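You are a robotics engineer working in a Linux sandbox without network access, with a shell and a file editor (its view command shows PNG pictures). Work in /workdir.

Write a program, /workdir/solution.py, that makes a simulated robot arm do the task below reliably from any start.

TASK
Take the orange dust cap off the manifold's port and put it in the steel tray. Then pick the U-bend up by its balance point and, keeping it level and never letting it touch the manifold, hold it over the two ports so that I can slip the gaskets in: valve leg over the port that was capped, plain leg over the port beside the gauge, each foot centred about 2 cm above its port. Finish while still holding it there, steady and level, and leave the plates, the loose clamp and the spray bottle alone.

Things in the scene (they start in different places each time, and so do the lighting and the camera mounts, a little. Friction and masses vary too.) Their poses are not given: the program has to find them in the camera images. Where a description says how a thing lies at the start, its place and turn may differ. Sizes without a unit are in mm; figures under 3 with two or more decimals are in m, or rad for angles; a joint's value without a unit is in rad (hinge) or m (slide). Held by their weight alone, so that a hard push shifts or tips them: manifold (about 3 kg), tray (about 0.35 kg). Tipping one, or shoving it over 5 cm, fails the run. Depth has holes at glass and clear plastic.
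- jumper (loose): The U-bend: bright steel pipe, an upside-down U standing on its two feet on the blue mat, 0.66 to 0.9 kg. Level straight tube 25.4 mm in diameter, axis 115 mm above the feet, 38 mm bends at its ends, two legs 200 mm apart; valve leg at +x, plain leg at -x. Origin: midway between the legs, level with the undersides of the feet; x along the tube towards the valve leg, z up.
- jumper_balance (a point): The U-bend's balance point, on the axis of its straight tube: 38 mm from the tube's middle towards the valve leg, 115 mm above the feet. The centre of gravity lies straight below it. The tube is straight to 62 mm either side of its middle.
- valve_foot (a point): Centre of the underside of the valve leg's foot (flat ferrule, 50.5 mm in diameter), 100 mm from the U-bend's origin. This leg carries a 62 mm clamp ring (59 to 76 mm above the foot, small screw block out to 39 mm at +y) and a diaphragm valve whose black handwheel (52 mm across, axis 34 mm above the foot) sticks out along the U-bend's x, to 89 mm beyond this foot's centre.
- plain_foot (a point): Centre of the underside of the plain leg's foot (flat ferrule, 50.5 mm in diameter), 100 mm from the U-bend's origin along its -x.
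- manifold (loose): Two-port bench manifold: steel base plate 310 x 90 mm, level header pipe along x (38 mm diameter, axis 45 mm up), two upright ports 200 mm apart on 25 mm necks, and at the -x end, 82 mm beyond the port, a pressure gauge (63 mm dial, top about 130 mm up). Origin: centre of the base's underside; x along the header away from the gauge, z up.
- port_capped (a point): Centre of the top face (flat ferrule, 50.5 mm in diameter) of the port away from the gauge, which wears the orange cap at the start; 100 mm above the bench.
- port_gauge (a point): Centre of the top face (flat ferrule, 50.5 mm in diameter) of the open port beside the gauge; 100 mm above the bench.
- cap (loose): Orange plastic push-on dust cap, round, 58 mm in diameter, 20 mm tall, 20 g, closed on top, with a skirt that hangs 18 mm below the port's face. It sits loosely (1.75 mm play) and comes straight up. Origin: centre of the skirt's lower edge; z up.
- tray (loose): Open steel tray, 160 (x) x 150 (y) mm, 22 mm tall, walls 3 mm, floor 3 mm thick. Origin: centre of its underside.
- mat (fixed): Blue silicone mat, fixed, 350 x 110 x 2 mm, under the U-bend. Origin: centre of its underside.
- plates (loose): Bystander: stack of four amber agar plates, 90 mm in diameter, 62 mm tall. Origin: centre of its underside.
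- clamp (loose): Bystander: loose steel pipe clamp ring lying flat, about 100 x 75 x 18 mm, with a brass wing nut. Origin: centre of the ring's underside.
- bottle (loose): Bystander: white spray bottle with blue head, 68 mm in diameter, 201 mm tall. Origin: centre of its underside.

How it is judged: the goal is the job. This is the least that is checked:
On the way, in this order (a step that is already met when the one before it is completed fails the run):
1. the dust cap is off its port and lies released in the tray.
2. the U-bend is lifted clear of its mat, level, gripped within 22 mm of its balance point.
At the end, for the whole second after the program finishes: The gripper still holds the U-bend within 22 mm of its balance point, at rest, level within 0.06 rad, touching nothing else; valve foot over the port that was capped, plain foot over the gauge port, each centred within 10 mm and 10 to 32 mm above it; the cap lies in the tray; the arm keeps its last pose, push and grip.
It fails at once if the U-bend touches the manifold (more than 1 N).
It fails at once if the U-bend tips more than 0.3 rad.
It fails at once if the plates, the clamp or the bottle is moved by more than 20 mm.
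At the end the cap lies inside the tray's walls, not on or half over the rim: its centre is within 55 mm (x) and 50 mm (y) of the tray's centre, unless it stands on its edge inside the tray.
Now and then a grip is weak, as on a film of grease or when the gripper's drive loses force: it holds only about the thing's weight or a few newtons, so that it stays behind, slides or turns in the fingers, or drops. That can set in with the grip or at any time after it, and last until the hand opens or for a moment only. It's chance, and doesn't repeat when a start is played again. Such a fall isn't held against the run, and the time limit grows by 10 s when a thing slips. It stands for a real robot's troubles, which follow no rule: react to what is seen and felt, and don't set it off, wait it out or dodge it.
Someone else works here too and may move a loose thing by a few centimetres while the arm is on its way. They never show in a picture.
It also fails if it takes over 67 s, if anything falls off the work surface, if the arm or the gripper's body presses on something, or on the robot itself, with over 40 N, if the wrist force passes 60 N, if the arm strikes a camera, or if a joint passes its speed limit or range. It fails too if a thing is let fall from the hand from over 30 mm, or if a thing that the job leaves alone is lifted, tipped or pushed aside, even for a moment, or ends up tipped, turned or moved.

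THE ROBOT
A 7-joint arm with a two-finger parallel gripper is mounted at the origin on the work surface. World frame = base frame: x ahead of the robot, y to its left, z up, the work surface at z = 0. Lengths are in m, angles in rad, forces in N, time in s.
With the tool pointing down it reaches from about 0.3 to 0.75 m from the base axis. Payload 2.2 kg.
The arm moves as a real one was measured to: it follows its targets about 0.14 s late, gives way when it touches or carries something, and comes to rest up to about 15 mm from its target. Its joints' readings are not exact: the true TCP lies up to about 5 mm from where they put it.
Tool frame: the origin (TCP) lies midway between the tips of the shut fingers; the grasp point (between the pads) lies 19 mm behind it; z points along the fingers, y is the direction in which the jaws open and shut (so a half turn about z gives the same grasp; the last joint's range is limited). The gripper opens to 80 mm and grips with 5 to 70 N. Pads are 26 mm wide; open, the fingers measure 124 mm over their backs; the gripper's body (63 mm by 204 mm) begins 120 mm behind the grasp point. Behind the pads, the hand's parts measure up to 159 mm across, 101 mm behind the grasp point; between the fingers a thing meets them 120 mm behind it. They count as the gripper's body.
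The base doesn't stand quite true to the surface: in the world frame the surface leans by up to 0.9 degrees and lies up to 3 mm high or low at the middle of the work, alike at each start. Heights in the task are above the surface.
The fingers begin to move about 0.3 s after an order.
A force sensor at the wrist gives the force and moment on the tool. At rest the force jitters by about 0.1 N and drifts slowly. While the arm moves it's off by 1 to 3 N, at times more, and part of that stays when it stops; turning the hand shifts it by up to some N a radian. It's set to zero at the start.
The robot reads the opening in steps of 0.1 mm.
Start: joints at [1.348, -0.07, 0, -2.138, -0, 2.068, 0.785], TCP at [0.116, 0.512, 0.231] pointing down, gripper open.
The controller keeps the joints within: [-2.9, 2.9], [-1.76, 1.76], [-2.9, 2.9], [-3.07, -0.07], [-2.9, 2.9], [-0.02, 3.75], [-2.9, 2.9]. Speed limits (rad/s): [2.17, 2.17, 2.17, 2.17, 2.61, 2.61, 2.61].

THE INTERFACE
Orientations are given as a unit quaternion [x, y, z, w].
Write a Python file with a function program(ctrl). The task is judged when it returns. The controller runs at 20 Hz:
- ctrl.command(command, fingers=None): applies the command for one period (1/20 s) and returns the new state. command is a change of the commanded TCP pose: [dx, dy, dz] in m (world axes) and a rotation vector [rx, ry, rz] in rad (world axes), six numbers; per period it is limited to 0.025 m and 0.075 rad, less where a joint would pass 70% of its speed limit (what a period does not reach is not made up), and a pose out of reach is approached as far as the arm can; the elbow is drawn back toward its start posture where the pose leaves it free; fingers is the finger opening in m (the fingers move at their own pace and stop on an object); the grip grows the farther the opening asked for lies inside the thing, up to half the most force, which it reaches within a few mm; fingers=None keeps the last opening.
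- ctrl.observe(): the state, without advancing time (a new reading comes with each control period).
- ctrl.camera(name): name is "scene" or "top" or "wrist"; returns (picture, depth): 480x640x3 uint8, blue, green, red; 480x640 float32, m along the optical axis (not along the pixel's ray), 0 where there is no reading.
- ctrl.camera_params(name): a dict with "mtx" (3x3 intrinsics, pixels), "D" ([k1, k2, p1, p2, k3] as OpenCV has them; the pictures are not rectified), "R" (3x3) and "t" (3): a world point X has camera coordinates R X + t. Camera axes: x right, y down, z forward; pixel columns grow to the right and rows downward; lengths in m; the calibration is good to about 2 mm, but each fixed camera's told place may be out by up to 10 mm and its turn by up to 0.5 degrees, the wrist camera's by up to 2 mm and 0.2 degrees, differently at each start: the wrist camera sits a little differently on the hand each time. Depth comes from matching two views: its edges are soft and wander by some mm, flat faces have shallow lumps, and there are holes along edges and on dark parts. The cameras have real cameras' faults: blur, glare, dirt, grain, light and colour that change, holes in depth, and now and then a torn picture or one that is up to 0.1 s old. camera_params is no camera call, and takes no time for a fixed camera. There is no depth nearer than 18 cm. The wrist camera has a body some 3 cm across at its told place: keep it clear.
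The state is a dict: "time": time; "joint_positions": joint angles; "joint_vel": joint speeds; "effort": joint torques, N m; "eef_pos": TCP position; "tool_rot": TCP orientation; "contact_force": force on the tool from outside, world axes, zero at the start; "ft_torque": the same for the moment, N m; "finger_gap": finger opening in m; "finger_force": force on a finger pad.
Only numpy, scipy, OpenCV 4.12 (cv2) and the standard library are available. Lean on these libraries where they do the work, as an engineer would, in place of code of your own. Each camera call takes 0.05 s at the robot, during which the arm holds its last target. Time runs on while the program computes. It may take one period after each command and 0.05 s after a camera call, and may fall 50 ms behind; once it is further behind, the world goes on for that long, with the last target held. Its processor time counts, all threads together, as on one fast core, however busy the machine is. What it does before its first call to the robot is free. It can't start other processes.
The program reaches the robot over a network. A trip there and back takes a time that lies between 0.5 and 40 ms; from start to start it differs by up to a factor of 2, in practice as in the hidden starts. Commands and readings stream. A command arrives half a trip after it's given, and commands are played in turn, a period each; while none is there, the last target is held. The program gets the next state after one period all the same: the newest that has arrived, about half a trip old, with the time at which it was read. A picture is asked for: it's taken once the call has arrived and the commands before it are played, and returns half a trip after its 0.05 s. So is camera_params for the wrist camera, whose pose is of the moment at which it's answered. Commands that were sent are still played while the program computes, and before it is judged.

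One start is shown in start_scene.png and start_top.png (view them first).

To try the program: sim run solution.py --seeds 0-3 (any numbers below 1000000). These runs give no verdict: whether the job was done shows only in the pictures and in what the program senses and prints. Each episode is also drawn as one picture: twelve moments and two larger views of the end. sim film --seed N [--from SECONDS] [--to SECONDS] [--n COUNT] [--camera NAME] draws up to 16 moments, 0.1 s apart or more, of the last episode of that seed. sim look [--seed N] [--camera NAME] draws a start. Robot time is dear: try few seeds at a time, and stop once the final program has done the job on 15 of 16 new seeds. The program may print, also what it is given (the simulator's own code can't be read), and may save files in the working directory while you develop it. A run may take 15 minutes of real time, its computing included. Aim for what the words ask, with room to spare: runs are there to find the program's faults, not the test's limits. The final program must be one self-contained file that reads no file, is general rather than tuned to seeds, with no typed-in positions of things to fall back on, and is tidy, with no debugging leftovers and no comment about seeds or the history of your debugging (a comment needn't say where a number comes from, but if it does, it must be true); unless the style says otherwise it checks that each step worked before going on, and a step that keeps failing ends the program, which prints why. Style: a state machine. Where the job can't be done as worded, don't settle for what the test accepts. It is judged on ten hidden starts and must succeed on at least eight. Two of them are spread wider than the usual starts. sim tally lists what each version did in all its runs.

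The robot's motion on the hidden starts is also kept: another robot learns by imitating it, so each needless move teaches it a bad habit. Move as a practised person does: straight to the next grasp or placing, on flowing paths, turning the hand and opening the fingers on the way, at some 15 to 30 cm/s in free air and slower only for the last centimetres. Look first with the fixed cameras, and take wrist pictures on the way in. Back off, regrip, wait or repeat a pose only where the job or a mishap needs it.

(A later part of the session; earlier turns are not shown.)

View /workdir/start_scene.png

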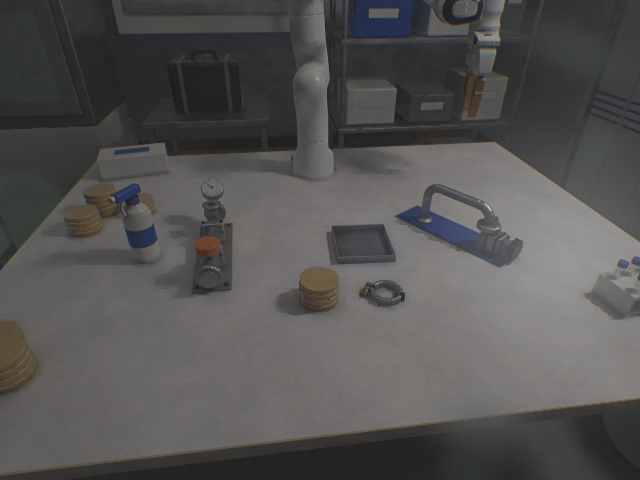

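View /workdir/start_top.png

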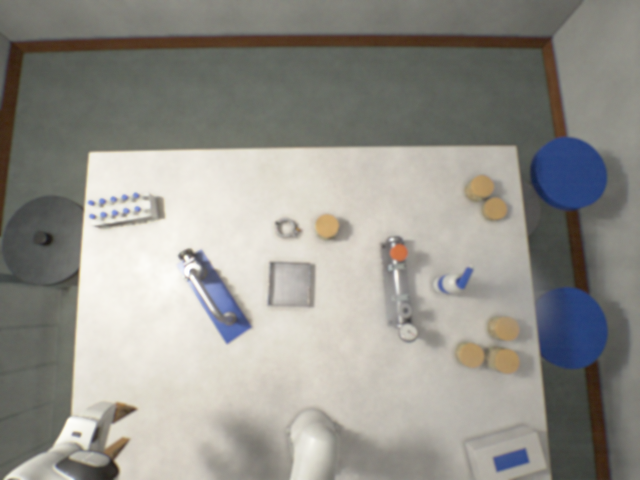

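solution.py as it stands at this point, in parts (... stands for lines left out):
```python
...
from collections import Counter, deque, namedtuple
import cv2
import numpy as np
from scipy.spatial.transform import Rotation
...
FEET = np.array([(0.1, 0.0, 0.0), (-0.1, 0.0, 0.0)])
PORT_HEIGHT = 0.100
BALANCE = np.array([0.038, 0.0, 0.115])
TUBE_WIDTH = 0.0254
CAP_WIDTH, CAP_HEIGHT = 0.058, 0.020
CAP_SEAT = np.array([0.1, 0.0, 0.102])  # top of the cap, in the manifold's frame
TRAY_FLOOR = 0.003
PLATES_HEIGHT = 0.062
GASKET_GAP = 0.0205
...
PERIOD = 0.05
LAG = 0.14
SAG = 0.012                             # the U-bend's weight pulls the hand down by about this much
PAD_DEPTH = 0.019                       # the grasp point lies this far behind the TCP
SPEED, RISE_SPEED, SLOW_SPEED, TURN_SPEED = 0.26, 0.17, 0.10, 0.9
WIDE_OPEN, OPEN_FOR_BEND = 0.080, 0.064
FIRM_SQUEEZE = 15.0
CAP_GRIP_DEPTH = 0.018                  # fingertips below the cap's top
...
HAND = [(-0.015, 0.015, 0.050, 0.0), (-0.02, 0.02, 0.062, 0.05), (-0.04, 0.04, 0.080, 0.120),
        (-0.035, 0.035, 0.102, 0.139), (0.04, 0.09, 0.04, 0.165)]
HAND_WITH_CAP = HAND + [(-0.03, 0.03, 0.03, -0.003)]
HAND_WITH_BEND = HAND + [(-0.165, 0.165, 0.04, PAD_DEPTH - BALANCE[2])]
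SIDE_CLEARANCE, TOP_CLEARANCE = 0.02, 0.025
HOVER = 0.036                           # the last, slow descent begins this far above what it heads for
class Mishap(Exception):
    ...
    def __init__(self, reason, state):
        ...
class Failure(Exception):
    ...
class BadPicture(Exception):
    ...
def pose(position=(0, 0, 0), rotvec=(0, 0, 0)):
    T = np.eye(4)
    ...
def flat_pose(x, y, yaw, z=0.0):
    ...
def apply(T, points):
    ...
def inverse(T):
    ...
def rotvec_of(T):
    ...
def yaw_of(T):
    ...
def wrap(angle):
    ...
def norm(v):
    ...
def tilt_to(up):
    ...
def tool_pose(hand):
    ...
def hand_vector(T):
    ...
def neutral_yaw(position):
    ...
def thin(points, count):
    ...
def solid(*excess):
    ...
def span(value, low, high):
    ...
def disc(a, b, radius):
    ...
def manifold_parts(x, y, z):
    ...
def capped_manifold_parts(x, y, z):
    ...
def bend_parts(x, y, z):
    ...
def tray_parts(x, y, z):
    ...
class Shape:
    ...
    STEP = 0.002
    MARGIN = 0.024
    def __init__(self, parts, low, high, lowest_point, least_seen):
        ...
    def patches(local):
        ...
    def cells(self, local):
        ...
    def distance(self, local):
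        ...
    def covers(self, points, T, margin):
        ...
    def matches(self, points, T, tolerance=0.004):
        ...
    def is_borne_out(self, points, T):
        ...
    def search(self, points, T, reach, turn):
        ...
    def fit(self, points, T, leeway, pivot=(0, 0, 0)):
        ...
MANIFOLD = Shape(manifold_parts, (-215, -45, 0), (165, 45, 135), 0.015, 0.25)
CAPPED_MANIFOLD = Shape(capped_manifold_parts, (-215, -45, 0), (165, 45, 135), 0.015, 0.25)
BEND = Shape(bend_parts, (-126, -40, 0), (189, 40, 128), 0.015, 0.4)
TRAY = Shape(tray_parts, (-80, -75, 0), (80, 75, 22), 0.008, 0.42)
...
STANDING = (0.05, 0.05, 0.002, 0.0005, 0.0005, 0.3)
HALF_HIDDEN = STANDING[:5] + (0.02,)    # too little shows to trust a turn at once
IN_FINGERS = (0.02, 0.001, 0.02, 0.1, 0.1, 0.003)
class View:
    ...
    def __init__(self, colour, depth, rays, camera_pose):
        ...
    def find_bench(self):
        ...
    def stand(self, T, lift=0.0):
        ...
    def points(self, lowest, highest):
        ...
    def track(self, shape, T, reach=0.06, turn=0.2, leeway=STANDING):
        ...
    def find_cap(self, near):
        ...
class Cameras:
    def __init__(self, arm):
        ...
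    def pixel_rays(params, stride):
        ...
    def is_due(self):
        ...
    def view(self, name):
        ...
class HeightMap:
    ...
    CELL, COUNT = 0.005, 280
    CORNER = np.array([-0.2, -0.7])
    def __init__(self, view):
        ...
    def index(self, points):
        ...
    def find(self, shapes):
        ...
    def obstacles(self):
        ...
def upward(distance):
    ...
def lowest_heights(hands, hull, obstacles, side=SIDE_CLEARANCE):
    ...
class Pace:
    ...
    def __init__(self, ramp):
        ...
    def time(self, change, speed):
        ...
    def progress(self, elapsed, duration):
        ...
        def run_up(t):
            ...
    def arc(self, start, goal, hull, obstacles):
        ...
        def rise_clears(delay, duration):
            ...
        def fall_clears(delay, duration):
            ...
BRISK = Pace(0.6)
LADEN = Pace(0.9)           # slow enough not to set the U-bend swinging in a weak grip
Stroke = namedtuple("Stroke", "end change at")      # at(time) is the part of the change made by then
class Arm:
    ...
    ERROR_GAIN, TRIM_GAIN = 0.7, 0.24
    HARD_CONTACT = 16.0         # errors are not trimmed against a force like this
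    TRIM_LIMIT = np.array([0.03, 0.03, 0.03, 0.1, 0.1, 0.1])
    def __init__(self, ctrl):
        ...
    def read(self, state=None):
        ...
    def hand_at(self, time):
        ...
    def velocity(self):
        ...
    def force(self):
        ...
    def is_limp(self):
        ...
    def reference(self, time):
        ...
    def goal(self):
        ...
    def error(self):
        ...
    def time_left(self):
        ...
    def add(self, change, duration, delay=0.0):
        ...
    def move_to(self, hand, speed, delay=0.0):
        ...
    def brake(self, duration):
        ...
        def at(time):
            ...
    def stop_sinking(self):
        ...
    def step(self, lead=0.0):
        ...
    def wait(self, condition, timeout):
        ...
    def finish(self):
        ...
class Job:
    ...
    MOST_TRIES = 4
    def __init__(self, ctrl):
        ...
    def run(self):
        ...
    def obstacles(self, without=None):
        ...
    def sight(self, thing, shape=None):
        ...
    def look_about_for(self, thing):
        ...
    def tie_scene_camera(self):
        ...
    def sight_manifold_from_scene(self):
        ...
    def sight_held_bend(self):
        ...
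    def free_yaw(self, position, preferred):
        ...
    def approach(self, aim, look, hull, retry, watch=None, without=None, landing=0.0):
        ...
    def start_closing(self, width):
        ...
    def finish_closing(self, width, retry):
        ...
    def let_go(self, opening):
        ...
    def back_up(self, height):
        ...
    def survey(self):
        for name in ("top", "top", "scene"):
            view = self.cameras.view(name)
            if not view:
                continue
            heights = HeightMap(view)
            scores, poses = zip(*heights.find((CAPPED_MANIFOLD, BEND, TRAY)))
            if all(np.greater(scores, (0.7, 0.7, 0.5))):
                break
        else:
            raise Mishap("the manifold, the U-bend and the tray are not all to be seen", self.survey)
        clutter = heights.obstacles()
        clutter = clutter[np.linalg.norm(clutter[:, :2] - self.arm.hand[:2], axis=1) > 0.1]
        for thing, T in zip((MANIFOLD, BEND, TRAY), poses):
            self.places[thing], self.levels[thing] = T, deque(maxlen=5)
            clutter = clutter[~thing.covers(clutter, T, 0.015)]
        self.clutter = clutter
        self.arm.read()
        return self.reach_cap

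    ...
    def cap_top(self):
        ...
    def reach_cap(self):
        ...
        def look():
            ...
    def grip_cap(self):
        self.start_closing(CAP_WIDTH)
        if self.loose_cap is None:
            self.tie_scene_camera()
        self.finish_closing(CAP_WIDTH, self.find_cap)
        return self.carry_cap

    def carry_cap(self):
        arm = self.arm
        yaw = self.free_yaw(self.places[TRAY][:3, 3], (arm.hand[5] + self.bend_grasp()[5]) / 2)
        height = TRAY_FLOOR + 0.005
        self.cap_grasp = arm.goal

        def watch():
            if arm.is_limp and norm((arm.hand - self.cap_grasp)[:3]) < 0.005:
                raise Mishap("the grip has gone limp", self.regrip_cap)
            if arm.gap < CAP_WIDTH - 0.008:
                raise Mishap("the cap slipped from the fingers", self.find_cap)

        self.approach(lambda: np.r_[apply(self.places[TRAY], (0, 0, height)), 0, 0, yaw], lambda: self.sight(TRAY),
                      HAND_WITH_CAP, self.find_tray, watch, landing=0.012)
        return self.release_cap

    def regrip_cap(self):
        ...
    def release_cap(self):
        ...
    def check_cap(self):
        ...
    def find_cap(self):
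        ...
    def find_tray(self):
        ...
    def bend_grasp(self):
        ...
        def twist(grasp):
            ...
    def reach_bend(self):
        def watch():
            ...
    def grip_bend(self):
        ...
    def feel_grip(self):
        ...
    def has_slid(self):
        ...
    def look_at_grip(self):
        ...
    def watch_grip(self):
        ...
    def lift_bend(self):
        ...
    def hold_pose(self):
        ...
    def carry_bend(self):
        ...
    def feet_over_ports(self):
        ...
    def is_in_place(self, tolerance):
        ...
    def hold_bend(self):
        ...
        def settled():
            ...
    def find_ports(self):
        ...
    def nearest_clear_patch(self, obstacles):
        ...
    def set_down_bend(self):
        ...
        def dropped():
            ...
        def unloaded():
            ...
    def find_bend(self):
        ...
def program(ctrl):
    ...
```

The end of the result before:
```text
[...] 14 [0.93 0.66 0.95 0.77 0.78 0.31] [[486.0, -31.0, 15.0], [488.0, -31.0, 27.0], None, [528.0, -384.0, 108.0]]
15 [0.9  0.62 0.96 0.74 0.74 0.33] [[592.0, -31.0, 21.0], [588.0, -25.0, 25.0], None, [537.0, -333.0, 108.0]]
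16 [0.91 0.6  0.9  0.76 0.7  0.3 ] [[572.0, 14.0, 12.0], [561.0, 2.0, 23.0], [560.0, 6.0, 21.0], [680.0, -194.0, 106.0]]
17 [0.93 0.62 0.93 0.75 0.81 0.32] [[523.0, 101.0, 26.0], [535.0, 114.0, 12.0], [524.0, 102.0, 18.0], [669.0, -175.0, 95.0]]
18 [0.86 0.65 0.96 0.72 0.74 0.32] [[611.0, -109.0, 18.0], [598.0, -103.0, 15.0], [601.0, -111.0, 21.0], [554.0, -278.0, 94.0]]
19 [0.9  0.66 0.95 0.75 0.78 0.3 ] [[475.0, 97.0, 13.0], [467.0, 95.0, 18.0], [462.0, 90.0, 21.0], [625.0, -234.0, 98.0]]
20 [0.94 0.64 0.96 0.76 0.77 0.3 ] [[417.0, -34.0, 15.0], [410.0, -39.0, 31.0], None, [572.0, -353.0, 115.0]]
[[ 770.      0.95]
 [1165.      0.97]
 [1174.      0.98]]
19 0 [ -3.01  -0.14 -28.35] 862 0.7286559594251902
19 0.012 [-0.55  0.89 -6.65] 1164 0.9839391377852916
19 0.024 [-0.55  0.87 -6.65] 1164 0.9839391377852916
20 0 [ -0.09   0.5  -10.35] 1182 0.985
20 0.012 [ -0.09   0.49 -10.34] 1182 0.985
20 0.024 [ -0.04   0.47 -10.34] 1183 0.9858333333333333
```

```bash
cd /workdir; python3 - <<'E'
s=open('solution.py').read()
def rep(a,b):
    global s
    assert s.count(a)==1,(s.count(a),a); s=s.replace(a,b)
rep("(0.7, 0.7, 0.5)","(0.75, 0.8, 0.5)")
rep("""        height = TRAY_FLOOR + 0.005
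        self.cap_grasp = arm.goal
""","""        overhang = self.cap_grasp[2] - (self.cap_top()[2] - CAP_HEIGHT)     # of the cap, below the fingertips
        height = TRAY_FLOOR + 0.004 + max(overhang, 0)
""")
rep("""        self.finish_closing(CAP_WIDTH, self.find_cap)
""","""        self.finish_closing(CAP_WIDTH, self.find_cap)
        self.cap_grasp = self.arm.goal
""")
open('solution.py','w').write(s)
E
sed -n '1,50p;265,$p' solution.py; awk 'length>120' solution.py; python3 -m pyflakes solution.py
```

```text
"""Take the dust cap off the manifold, put it in the tray, and hold the U-bend over the two ports.

Things are found by fitting shape models to depth pictures: first those of the fixed cameras, then
the wrist camera's on the way in. The hand follows a sum of overlapping smooth strokes, so a fresh
sighting bends the path without stopping it. `Job` is the state machine. Units are m, rad, N and s.
"""
from collections import Counter, deque, namedtuple

import cv2
import numpy as np
from scipy.spatial.transform import Rotation

cv2.setNumThreads(1)

# The things
FEET = np.array([(0.1, 0.0, 0.0), (-0.1, 0.0, 0.0)])
PORT_HEIGHT = 0.100
BALANCE = np.array([0.038, 0.0, 0.115])
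TUBE_WIDTH = 0.0254
CAP_WIDTH, CAP_HEIGHT = 0.058, 0.020
CAP_SEAT = np.array([0.1, 0.0, 0.102])  # top of the cap, in the manifold's frame
TRAY_FLOOR = 0.003
PLATES_HEIGHT = 0.062
GASKET_GAP = 0.0205

# The arm
PERIOD = 0.05
LAG = 0.14
SAG = 0.012                             # the U-bend's weight pulls the hand down by about this much
PAD_DEPTH = 0.019                       # the grasp point lies this far behind the TCP
SPEED, RISE_SPEED, SLOW_SPEED, TURN_SPEED = 0.26, 0.17, 0.10, 0.9
WIDE_OPEN, OPEN_FOR_BEND = 0.080, 0.064
FIRM_SQUEEZE = 15.0
CAP_GRIP_DEPTH = 0.018                  # fingertips below the cap's top

# What must pass over obstacles: boxes (x from, x to, half width, underside) about the TCP
HAND = [(-0.015, 0.015, 0.050, 0.0), (-0.02, 0.02, 0.062, 0.05), (-0.04, 0.04, 0.080, 0.120),
        (-0.035, 0.035, 0.102, 0.139), (0.04, 0.09, 0.04, 0.165)]
HAND_WITH_CAP = HAND + [(-0.03, 0.03, 0.03, -0.003)]
HAND_WITH_BEND = HAND + [(-0.165, 0.165, 0.04, PAD_DEPTH - BALANCE[2])]
SIDE_CLEARANCE, TOP_CLEARANCE = 0.02, 0.025
HOVER = 0.036                           # the last, slow descent begins this far above what it heads for


class Mishap(Exception):
    """A step went wrong; `state` is where the job picks up again."""

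    def __init__(self, reason, state):
        super().__init__(reason)
        self.state = state
TRAY = Shape(tray_parts, (-80, -75, 0), (80, 75, 22), 0.008, 0.42)

# Leeways for Shape.fit
STANDING = (0.05, 0.05, 0.002, 0.0005, 0.0005, 0.3)
HALF_HIDDEN = STANDING[:5] + (0.02,)    # too little shows to trust a turn at once
IN_FINGERS = (0.02, 0.001, 0.02, 0.1, 0.1, 0.003)


# ---------------------------------------------------------------- pictures

class View:
    """One picture as a point cloud in the world frame, with the bench plane seen in it."""

    def __init__(self, colour, depth, rays, camera_pose):
        stride = depth.shape[0] // rays.shape[0]
        kernel = np.ones((3, 3), np.uint8)
        jump = cv2.dilate(depth, kernel) - cv2.erode(np.where(depth > 0, depth, np.float32(9)), kernel)
        depth, jump = depth[::stride, ::stride], jump[::stride, ::stride]
        self.colour, self.rays, self.camera_pose = colour[::stride, ::stride], rays, camera_pose
        self.valid = depth > 0
        self.smooth = self.valid & (jump < 0.025 * depth)       # soft depth edges are left out
        self.cloud = apply(camera_pose.astype(np.float32), rays * depth[..., None])
        self.bench = self.find_bench()
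        self.height = (self.cloud - np.float32(self.bench[:3, 3])) @ np.float32(self.bench[:3, 2])

    def find_bench(self):
        points = self.cloud[::4, ::4][self.smooth[::4, ::4]].astype(float)
        points = points[(np.abs(points[:, 2]) < 0.04) & (np.hypot(points[:, 0] - 0.5, points[:, 1]) < 0.75)]
        if len(points) < 200:
            raise BadPicture
        A = np.c_[points[:, :2], np.ones(len(points))]
        plane = np.array([0, 0, np.median(points[:, 2])])
        for band in (0.012, 0.006, 0.003, 0.002):
            on = np.abs(points[:, 2] - A @ plane) < band
            plane = np.linalg.lstsq(A[on], points[on, 2], rcond=None)[0]
        if on.mean() < 0.3 or norm(plane[:2]) > 0.06:
            raise BadPicture
        return pose((0, 0, plane[2]), tilt_to((-plane[0], -plane[1], 1)))

    def stand(self, T, lift=0.0):
        """The pose T, set upright on the bench."""
        x, y, _ = apply(inverse(self.bench), T[:3, 3])
        return self.bench @ flat_pose(x, y, yaw_of(T), lift)

    def points(self, lowest, highest):
        return self.cloud[self.smooth & (self.height > lowest) & (self.height < highest)].astype(float)

    def track(self, shape, T, reach=0.06, turn=0.2, leeway=STANDING):
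        """The pose of a standing thing last seen at T, or None if the picture does not show it."""
        T = self.stand(T)
        around = self.points(shape.lowest_point, shape.high[2] + 0.005)
        around = around[shape.covers(around, T, reach + 0.015)]
        if len(around) < 100:
            return None
        points = thin(around, 900)
        stayed = shape.fit(points, T, leeway)
        moved = shape.fit(points, shape.search(points, T, reach, turn), STANDING)
        best = moved if shape.matches(points, moved).sum() > 1.1 * shape.matches(points, stayed).sum() else stayed
        return best if shape.is_borne_out(points, best) else None

    def find_cap(self, near):
        """The centre of the top of the cap-sized orange thing nearest to a point, or None."""
        white = np.median(self.colour[::4, ::4][np.abs(self.height[::4, ::4]) < 0.004], 0)
        hsv = cv2.cvtColor(np.float32(self.colour / np.maximum(white, 1)), cv2.COLOR_BGR2HSV)
        orange = (hsv[..., 0] < 33) & (hsv[..., 1] > 0.3) & self.smooth & (np.abs(self.height - 0.06) < 0.07)
        count, labels, stats, _ = cv2.connectedComponentsWithStats(
            cv2.morphologyEx(np.uint8(orange), cv2.MORPH_CLOSE, np.ones((3, 3), np.uint8)))
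        caps = []
        for label in np.flatnonzero(stats[1:count, cv2.CC_STAT_AREA] > 60) + 1:
            blob = orange & (labels == label)
            points, heights = self.cloud[blob], self.height[blob]
            top = np.percentile(heights, 80)
            (x, y), radius = cv2.minEnclosingCircle(1000 * points[heights > top - 0.012, :2])
            if abs(radius / 1000 - CAP_WIDTH / 2) < 0.007:
                bench = np.median(points[:, 2] - heights)
                caps.append(np.array([x / 1000, y / 1000, bench + max(top, CAP_HEIGHT)]))   # it may lie upside down
        return min(caps, key=lambda cap: norm(cap[:2] - near[:2]), default=None)


class Cameras:
    def __init__(self, arm):
        self.arm = arm
        params = {name: arm.ctrl.camera_params(name) for name in ("top", "scene", "wrist")}
        self.rays = {name: self.pixel_rays(p, 2 if name == "wrist" else 1) for name, p in params.items()}
        self.poses = {name: inverse(pose(p["t"], cv2.Rodrigues(p["R"])[0].ravel())) for name, p in params.items()}
        self.last_used = -np.inf
        self.mount = inverse(arm.tool) @ self.poses.pop("wrist")

    @staticmethod
    def pixel_rays(params, stride):
        v, u = np.mgrid[:480:stride, :640:stride].astype(np.float32)
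        xy = cv2.undistortPoints(np.dstack([u, v]).reshape(-1, 1, 2), params["mtx"], params["D"])
        return np.dstack([xy.reshape(*u.shape, 2), np.ones_like(u)])

    @property
    def is_due(self):
        """Pictures hard on each other's heels would stall the arm."""
        return self.arm.time - self.last_used > 0.09

    def view(self, name):
        """A fresh View, or None if the picture is of no use."""
        if self.arm.time_left > 0:
            self.arm.step(lead=0.03)    # the arm gets no commands while the picture is taken
        colour, depth = self.arm.ctrl.camera(name)
        self.arm.read()
        self.last_used = self.arm.time
        if name == "wrist":
            camera_pose = tool_pose(self.arm.hand_at(self.arm.time - PERIOD)) @ self.mount
        else:
            camera_pose = self.poses[name]
        try:
            return View(colour, depth, self.rays[name], camera_pose)
        except BadPicture:
            return None


class HeightMap:
    """Heights above the bench on a square grid about the work area."""
    CELL, COUNT = 0.005, 280
    CORNER = np.array([-0.2, -0.7])

    def __init__(self, view):
        self.view = view
        self.places = np.moveaxis(np.mgrid[:self.COUNT, :self.COUNT], 0, -1) * self.CELL + self.CORNER
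        use = view.valid & (view.height > -0.02) & (view.height < 0.215)
        self.grid = np.zeros((self.COUNT, self.COUNT), np.float32)
        np.maximum.at(self.grid, self.index(view.cloud[use]), view.height[use])
        radius = np.linalg.norm(self.places, axis=2)
        self.grid[(radius < 0.18) | (radius > 0.95)] = 0

    def index(self, points):
        ij = np.clip(np.rint((points[..., :2] - self.CORNER) / self.CELL), 0, self.COUNT - 1).astype(int)
        return ij[..., 0], ij[..., 1]

    def find(self, shapes):
        """Each shape's match (up to 1) and pose, by correlating its heights with the map at every turn."""
        zoom = Shape.STEP / self.CELL
        middle = (self.COUNT - 1) / 2
        outlines = [cv2.GaussianBlur(cv2.resize(s.top, None, fx=zoom, fy=zoom, interpolation=cv2.INTER_AREA),
                                     (0, 0), 1.0) for s in shapes]
        grid = cv2.GaussianBlur(self.grid, (0, 0), 0.7)
        # A faint chequer keeps the correlation well defined on blank parts of the map.
        chequer = np.float32(0.001 * (np.indices(grid.shape).sum(0) % 2))
        found = [(-1.0, None)] * len(shapes)
        for yaw in np.arange(0, np.pi, np.pi / 20):
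            turned = cv2.warpAffine(grid, cv2.getRotationMatrix2D((middle, middle), -np.degrees(yaw), 1), grid.shape)
            frame = flat_pose(*(self.CORNER + middle * self.CELL), yaw)
            for k, (shape, outline) in enumerate(zip(shapes, outlines)):
                clipped = np.minimum(turned, float(shape.high[2])) + chequer
                for flip in (0, 1):
                    template = cv2.flip(outline, -1) if flip else outline
                    _, score, _, (j, i) = cv2.minMaxLoc(cv2.matchTemplate(clipped, template, cv2.TM_CCOEFF_NORMED))
                    if score > found[k][0]:
                        centre = (np.array([i, j]) + (np.array(template.shape) - 1) / 2 - middle) * self.CELL
                        offset = -(shape.low + shape.high)[:2] / 2
                        found[k] = score, frame @ flat_pose(*centre, flip * np.pi) @ flat_pose(*offset, 0)
        return found

    def obstacles(self):
        """Points on top of whatever stands on the bench. Wide holes in the depth are taken as plates."""
        view = self.view
        grid = cv2.medianBlur(self.grid, 3)
        holes = cv2.morphologyEx(np.uint8(~view.valid), cv2.MORPH_OPEN, np.ones((9, 9), np.uint8)) > 0
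        rays, eye = view.rays[holes] @ view.camera_pose[:3, :3].T, view.camera_pose[:3, 3]
        np.maximum.at(grid, self.index(eye + rays * (PLATES_HEIGHT - eye[2]) / rays[:, 2:]), PLATES_HEIGHT)
        grid = cv2.dilate(grid, np.ones((2, 2), np.uint8))[::2, ::2]
        return np.c_[self.places[::2, ::2][grid > 0.01], grid[grid > 0.01]]


# ---------------------------------------------------------------- motion

def upward(distance):
    return np.array([0, 0, distance, 0, 0, 0])


def lowest_heights(hands, hull, obstacles, side=SIDE_CLEARANCE):
    """For each hand vector, the TCP height at which the hull would touch an obstacle or the bench."""
    hands = np.atleast_2d(hands)
    obstacles = obstacles[((obstacles[:, :2] > hands[:, :2].min(0) - 0.22)
                           & (obstacles[:, :2] < hands[:, :2].max(0) + 0.22)).all(1)]
    dx, dy = obstacles[:, 0] - hands[:, :1], obstacles[:, 1] - hands[:, 1:2]
    c, s = np.cos(hands[:, 5:]), np.sin(hands[:, 5:])
    x, y = c * dx + s * dy, np.abs(c * dy - s * dx)
    return np.max([np.where((x > x0 - side) & (x < x1 + side) & (y < half + side), obstacles[:, 2], 0)
                   .max(1, initial=0) - underside for x0, x1, half, underside in hull], 0)


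class Pace:
    """Timing of strokes whose speed rises and falls on cosine ramps of a given length."""

    def __init__(self, ramp):
        self.ramp = ramp

    def time(self, change, speed):
        cruise = max(norm(change[:3]) / speed, norm(change[3:]) / TURN_SPEED)
        return max(cruise + self.ramp if cruise > self.ramp else 2 * np.sqrt(cruise * self.ramp), 0.3)

    def progress(self, elapsed, duration):
        ramp = min(self.ramp, duration / 2)

        def run_up(t):
            t = np.maximum(t, 0)
            return np.where(t < ramp, (t - ramp / np.pi * np.sin(np.pi * t / ramp)) / 2, t - ramp / 2)

        return (run_up(elapsed) - run_up(elapsed - (duration - ramp))) / (duration - ramp)

    def arc(self, start, goal, hull, obstacles):
        """Strokes (change, duration, delay) that rise, cross and sink to the goal, overlapping where there is room."""
        across = (goal - start) * [1, 1, 0, 1, 1, 1]
        crossing = self.time(across, SPEED)
        times = np.linspace(0, crossing, 25)
        shares = self.progress(times, crossing)
        floor = lowest_heights(start + shares[:, None] * across, hull, obstacles) + TOP_CLEARANCE
        floor[-1] = min(floor[-1], goal[2])
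        summit = max(floor.max(), start[2], goal[2])
        floor[shares * norm(across[:2]) < 0.002] = -np.inf      # not yet under way
        rise, fall = summit - start[2], summit - goal[2]
        rising, falling = self.time(upward(rise), RISE_SPEED), self.time(upward(fall), RISE_SPEED)

        def rise_clears(delay, duration):
            return (start[2] + rise * self.progress(times + delay, duration) > floor - 0.010).all()

        def fall_clears(delay, duration):
            return (summit - fall * self.progress(times - delay, duration) > floor - 0.003).all()

        # Cross as soon, and rise and sink as gently, as the obstacles allow; arrive from above.
        wait = next((t for t in np.arange(0, rising, 0.05) if rise_clears(t, rising)), rising)
        rising = next((d for d in np.arange(wait + 0.7 * crossing, rising, -0.1) if rise_clears(wait, d)), rising)
        options = [(crossing + 0.3 - d, d) for d in np.arange(min(crossing, 2.0), falling, -0.1)]
        options += [(t, falling) for t in np.arange(max(crossing + 0.3 - falling, 0), crossing, 0.05)]
        sink, falling = next((option for option in options if fall_clears(*option)), (crossing, falling))
        return (upward(rise), rising, 0.0), (across, crossing, wait), (upward(-fall), falling, wait + sink)


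BRISK = Pace(0.6)
LADEN = Pace(0.9)           # slow enough not to set the U-bend swinging in a weak grip

Stroke = namedtuple("Stroke", "end change at")      # at(time) is the part of the change made by then


class Arm:
    """Follows the sum of the strokes it is given, and trims away the arm's droop and friction."""
    ERROR_GAIN, TRIM_GAIN = 0.7, 0.24
    HARD_CONTACT = 16.0         # errors are not trimmed against a force like this
    TRIM_LIMIT = np.array([0.03, 0.03, 0.03, 0.1, 0.1, 0.1])

    def __init__(self, ctrl):
        self.ctrl = ctrl
        self.history = deque(maxlen=12)
        self.limp_readings = 0
< truncated lines 301-582 >
...  def start_closing(self, width):
        self.arm.wait(lambda: norm(self.arm.error[:2]) < 0.006 and abs(self.arm.error[2]) < 0.015, 1.0)
        self.arm.opening = width - 0.012
        self.arm.step()

    def finish_closing(self, width, retry):
        """Check that the fingers have a firm hold on a thing of this width; a limp grip is taken anew."""
        arm = self.arm
        for _ in range(2):
            arm.wait(lambda: arm.gap < width + 0.002 or arm.squeeze > FIRM_SQUEEZE, 1.5)
            arm.trimming = False        # so as not to fight the contact
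            firm = arm.wait(lambda: arm.squeeze > FIRM_SQUEEZE, 0.4)
            arm.trimming = True
            if abs(arm.gap - width) > 0.007:
                raise Mishap(f"the fingers closed to {1000 * arm.gap:.0f} mm", retry)
            if firm:
                return
            self.let_go(width + 0.02)
            self.start_closing(width)
        raise Mishap("the grip stays limp", retry)

    def let_go(self, opening):
        arm = self.arm
        arm.opening, before = opening, arm.gap
        if not arm.wait(lambda: arm.gap > min(before + 0.008, opening - 0.002), 2.0):
            raise Failure("the fingers do not open")

    def back_up(self, height):
        self.arm.move_to(self.arm.goal + upward(max(height - self.arm.goal[2], 0)), RISE_SPEED)
        self.arm.finish()

    # ---- states: the first look

    def survey(self):
        for name in ("top", "top", "scene"):
            view = self.cameras.view(name)
            if not view:
                continue
            heights = HeightMap(view)
            scores, poses = zip(*heights.find((CAPPED_MANIFOLD, BEND, TRAY)))
            if all(np.greater(scores, (0.75, 0.8, 0.5))):
                break
        else:
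            raise Mishap("the manifold, the U-bend and the tray are not all to be seen", self.survey)
        clutter = heights.obstacles()
        clutter = clutter[np.linalg.norm(clutter[:, :2] - self.arm.hand[:2], axis=1) > 0.1]
        for thing, T in zip((MANIFOLD, BEND, TRAY), poses):
            self.places[thing], self.levels[thing] = T, deque(maxlen=5)
            clutter = clutter[~thing.covers(clutter, T, 0.015)]
        self.clutter = clutter
        self.arm.read()
        return self.reach_cap

    # ---- states: the cap

    def cap_top(self):
        return apply(self.places[MANIFOLD], CAP_SEAT) if self.loose_cap is None else self.loose_cap

    def reach_cap(self):
        on_port = self.loose_cap is None
        depth = CAP_GRIP_DEPTH if on_port else CAP_GRIP_DEPTH - 0.003
        yaw = self.free_yaw(self.cap_top() - (0, 0, depth), yaw_of(self.places[MANIFOLD]))

        def look():
            if on_port:
                return self.sight(MANIFOLD, CAPPED_MANIFOLD)
            view = self.cameras.view("wrist")
            cap = view and view.find_cap(self.loose_cap)
            if cap is None or norm(cap - self.loose_cap) > 0.08:
                return False
            self.loose_cap = cap
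            return True

        self.approach(lambda: np.r_[self.cap_top() - (0, 0, depth), 0, 0, yaw], look, HAND_WITH_CAP, self.find_cap)
        return self.grip_cap

    def grip_cap(self):
        self.start_closing(CAP_WIDTH)
        if self.loose_cap is None:
            self.tie_scene_camera()
        self.finish_closing(CAP_WIDTH, self.find_cap)
        self.cap_grasp = self.arm.goal
        return self.carry_cap

    def carry_cap(self):
        arm = self.arm
        yaw = self.free_yaw(self.places[TRAY][:3, 3], (arm.hand[5] + self.bend_grasp()[5]) / 2)
        overhang = self.cap_grasp[2] - (self.cap_top()[2] - CAP_HEIGHT)     # of the cap, below the fingertips
        height = TRAY_FLOOR + 0.004 + max(overhang, 0)

        def watch():
            if arm.is_limp and norm((arm.hand - self.cap_grasp)[:3]) < 0.005:
                raise Mishap("the grip has gone limp", self.regrip_cap)
            if arm.gap < CAP_WIDTH - 0.008:
                raise Mishap("the cap slipped from the fingers", self.find_cap)

        self.approach(lambda: np.r_[apply(self.places[TRAY], (0, 0, height)), 0, 0, yaw], lambda: self.sight(TRAY),
                      HAND_WITH_CAP, self.find_tray, watch, landing=0.012)
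        return self.release_cap

    def regrip_cap(self):
        self.arm.move_to(self.cap_grasp, SLOW_SPEED)
        self.let_go(WIDE_OPEN)
        self.arm.finish()
        return self.grip_cap

    def release_cap(self):
        self.let_go(WIDE_OPEN)
        return self.check_cap

    def check_cap(self):
        """Rise out of the tray, seeing on the way that the cap stays in it."""
        self.arm.add(upward(0.04), 0.8)
        self.arm.wait(lambda: self.arm.time_left < 0.55, 1.0)
        for _ in range(3):
            view = self.cameras.view("wrist")
            if view:
                local = apply(inverse(self.places[TRAY]), view.points(0.014, 0.07))
                if (np.abs(local[:, :2]) < (0.05, 0.05)).all(1).sum() > 500:
                    return self.reach_bend
        raise Mishap("the cap is not in the tray", self.find_cap)

    def find_cap(self):
        """After a mishap with the cap: see whether it is on its port, in the tray or elsewhere."""
        self.let_go(WIDE_OPEN)
        self.back_up(0.16)
        for name in ("wrist", "scene", "top") * 2:
            view = self.cameras.view(name)
            cap = view and view.find_cap(self.arm.hand)
            if cap is not None:
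                break
        else:
            raise Mishap("the cap is nowhere to be seen", self.find_cap)
        self.look_about_for(MANIFOLD)
        self.look_about_for(TRAY)
        if (np.abs(apply(inverse(self.places[TRAY]), cap)) < (0.052, 0.047, 0.032)).all():
            return self.reach_bend
        off_seat = np.abs(apply(inverse(self.places[MANIFOLD]), cap) - CAP_SEAT)
        self.loose_cap = None if (off_seat < (0.01, 0.01, 0.004)).all() else cap
        if self.scene_to_arm is None and self.sight(MANIFOLD):
            self.tie_scene_camera()
        return self.reach_cap

    def find_tray(self):
        """After a mishap over the tray: rise with the cap and look again."""
        self.back_up(0.15)
        if not self.look_about_for(TRAY):
            raise Mishap("the tray is nowhere to be seen", self.find_tray)
        return self.carry_cap

    # ---- states: the U-bend

    def bend_grasp(self):
        """The hand vector that grips the balance point, with the camera over the valve if the wrist can."""
        bend = self.places[BEND]
        grasps = [bend @ pose(BALANCE) @ tool_pose((0, 0, -PAD_DEPTH, 0, 0, turn)) for turn in (0, np.pi)]

        def twist(grasp):
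            hands = hand_vector(grasp), hand_vector(self.places[MANIFOLD] @ inverse(bend) @ grasp)
            return max(abs(hand[5] - neutral_yaw(hand)) for hand in hands)

        return hand_vector(grasps[0] if twist(grasps[0]) < 2.6 else min(grasps, key=twist))

    def reach_bend(self):
        def watch():
            if self.arm.hand[2] > 0.06 and norm(self.arm.error[:2]) > 0.06:
                self.arm.opening = OPEN_FOR_BEND

        if self.scene_to_arm is None:
            raise Failure("the manifold has not been located well enough to hold the U-bend over it")
        self.approach(self.bend_grasp, lambda: self.sight(BEND), HAND, self.find_bend, watch)
        return self.grip_bend

    def grip_bend(self):
        self.start_closing(TUBE_WIDTH)
        self.arm.finish()
        self.empty_force = self.arm.force
        self.finish_closing(TUBE_WIDTH, self.find_bend)
        self.held = inverse(self.arm.tool) @ self.places[BEND]
        if not any(self.sight_held_bend() for _ in range(3)):
            raise Mishap("the U-bend is not to be seen in the fingers", self.find_bend)
        if norm(apply(self.held, BALANCE) - (0, 0, -PAD_DEPTH)) > 0.011:
            raise Mishap("the grip is off the balance point", self.find_bend)
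        self.held_at_first = self.held
        return self.lift_bend

    def feel_grip(self):
        if self.arm.gap < TUBE_WIDTH - 0.009:
            raise Mishap("the U-bend slipped from the fingers", self.find_bend)
        if self.arm.is_limp:
            raise Mishap("the grip has gone limp", self.set_down_bend)

    def has_slid(self):
        slide = norm(apply(self.held, BALANCE) - apply(self.held_at_first, BALANCE))
        return slide > 0.004 or norm(rotvec_of(inverse(self.held_at_first) @ self.held)) > 0.05

    def look_at_grip(self):
        if not self.sight_held_bend() and self.arm.time - self.held_seen_at > 1.2:
            raise Mishap("the U-bend is not to be seen in the fingers", self.set_down_bend)
        if self.has_slid():
            raise Mishap("the U-bend is sliding or turning in the fingers", self.set_down_bend)

    def watch_grip(self):
        self.feel_grip()
        if self.arm.time - self.held_seen_at > 0.45 and self.cameras.is_due:
            self.look_at_grip()

    def lift_bend(self):
        """Start straight up, and carry on only when the U-bend has come along."""
        arm = self.arm
        clear = arm.hand[2] + 0.008
        arm.pace = LADEN
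        arm.trim[2] += SAG
        arm.add(upward(0.07), 1.4)
        while arm.hand[2] < clear:
            arm.step()
            self.feel_grip()
            if arm.time_left < -0.5:
                raise Mishap("the U-bend does not come up", self.set_down_bend)
        self.look_at_grip()
        return self.carry_bend

    def hold_pose(self):
        return hand_vector(self.places[MANIFOLD] @ pose((0, 0, PORT_HEIGHT + GASKET_GAP)) @ inverse(self.held))

    def carry_bend(self):
        self.approach(self.hold_pose, self.sight_manifold_from_scene, HAND_WITH_BEND, self.find_ports,
                      self.watch_grip, without=BEND)
        return self.hold_bend

    def feet_over_ports(self):
        """How far each foot is from its port's centre line, and how high above its face."""
        offsets = apply(inverse(self.places[MANIFOLD]) @ self.arm.tool @ self.held, FEET) - FEET
        return np.linalg.norm(offsets[:, :2], axis=1), offsets[:, 2] - PORT_HEIGHT

    def is_in_place(self, tolerance):
        aside, gaps = self.feet_over_ports()
        lean = norm(tilt_to((self.arm.tool @ self.held)[:3, 2]))
        return aside.max() < tolerance and np.abs(gaps - GASKET_GAP).max() < tolerance and lean < 0.035

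    def hold_bend(self):
        """Come to rest, and check both feet against their ports."""
        arm = self.arm

        def settled():
            self.feel_grip()
            return arm.time_left < -LAG and self.is_in_place(0.0025) and norm(arm.velocity[:3]) < 0.01

        for _ in range(3):
            arm.wait(settled, arm.time_left + 1.2)
            # No commands go out during these pictures, so they show the pose that the arm will keep.
            sightings = 0
            for _ in range(8):
                sightings += self.sight_manifold_from_scene()
                if sightings >= 2 and norm(arm.velocity[:3]) < 0.003:
                    break
            if not sightings:
                raise Mishap("the manifold is not where it was", self.find_ports)
            self.look_at_grip()
            self.feel_grip()
            aside, gaps = self.feet_over_ports()
            if self.is_in_place(0.0045):
                print(f"Holding the U-bend: feet {1000 * gaps[0]:.0f} and {1000 * gaps[1]:.0f} mm above the ports, "
                      f"at most {1000 * aside.max():.1f} mm off centre.")
                return None
            if aside.max() > 0.015:
                return self.carry_bend
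            arm.move_to(self.hold_pose(), SLOW_SPEED)
        raise Mishap("the feet do not come to rest over the ports", self.hold_bend)

    def find_ports(self):
        """After a mishap over the manifold: rise with the U-bend and look again."""
        self.back_up(self.hold_pose()[2] + 0.04)
        if not self.look_about_for(MANIFOLD):
            raise Mishap("the manifold is nowhere to be seen", self.find_ports)
        return self.carry_bend

    def nearest_clear_patch(self, obstacles):
        """The smallest shift of the hand that brings the U-bend over bare bench, within easy reach."""
        shifts = np.mgrid[-0.12:0.121:0.04, -0.5:0.501:0.025].reshape(2, -1).T
        hands = self.arm.goal + np.c_[shifts, np.zeros((len(shifts), 4))]
        clear = lowest_heights(hands, HAND_WITH_BEND, obstacles, side=0.045) < BALANCE[2] - PAD_DEPTH + 0.005
        clear &= np.abs(np.hypot(hands[:, 0], hands[:, 1]) - 0.54) < 0.2
        if not clear.any():
            raise Failure("there is no room to set the U-bend down")
        return min(shifts[clear], key=norm)

    def set_down_bend(self):
        """Stand a slipping U-bend on the bench, so as to grip it anew."""
        arm = self.arm

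        def dropped():
            return arm.gap < TUBE_WIDTH - 0.009

        stood = self.places[BEND]
        if norm((arm.tool @ self.held - stood)[:3, 3]) < 0.02:      # barely off the bench: straight back
            arm.brake(0.2)
        arm.wait(lambda: arm.time_left < LADEN.ramp / 2 or dropped(), 1.0)
        if dropped():
            return self.find_bend
        seen = self.sight_held_bend()
        bend = tool_pose(arm.goal) @ self.held
        if seen and not arm.is_limp and not self.has_slid() and bend[2, 3] > stood[2, 3] + 0.03:
            return self.carry_bend      # the grip has come back, and nothing has moved in it
        obstacles = self.obstacles(without=BEND)
        shift = np.zeros(2) if norm(bend[:2, 3] - stood[:2, 3]) < 0.015 else self.nearest_clear_patch(obstacles)
        goal = hand_vector(flat_pose(*(bend[:2, 3] + shift), yaw_of(bend), stood[2, 3]) @ inverse(self.held))
        delay = 0.0
        if norm(shift) > 0.001 or arm.goal[2] > goal[2] + HOVER:
            for stroke in arm.pace.arc(arm.goal, goal + upward(HOVER), HAND_WITH_BEND, obstacles):
                arm.add(*stroke)
            delay = max(arm.time_left - 0.6, 0)
        arm.move_to(goal - upward(0.015), SLOW_SPEED / 2, delay)

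        def unloaded():
            return arm.force[2] > self.empty_force[2] - 2.0 and arm.hand[2] < goal[2] + 0.025

        arm.wait(lambda: unloaded() or dropped(), arm.time_left + 0.5)
        arm.stop_sinking()
        return self.find_bend

    def find_bend(self):
        """After a mishap with the U-bend: open the hand and see where it stands."""
        if self.held is not None:
            self.places[BEND], self.held = self.arm.tool @ self.held, None
        self.arm.pace = BRISK
        self.let_go(WIDE_OPEN)
        self.arm.wait(lambda: self.arm.gap > WIDE_OPEN - 0.005, 1.0)
        if not self.sight(BEND):
            self.back_up(0.2)
            if not self.look_about_for(BEND):
                raise Failure("the U-bend is not standing anywhere near where it was")
        return self.reach_bend


def program(ctrl):
    try:
        Job(ctrl).run()
    except Failure as failure:
        print(f"Stopped: {failure}")
```

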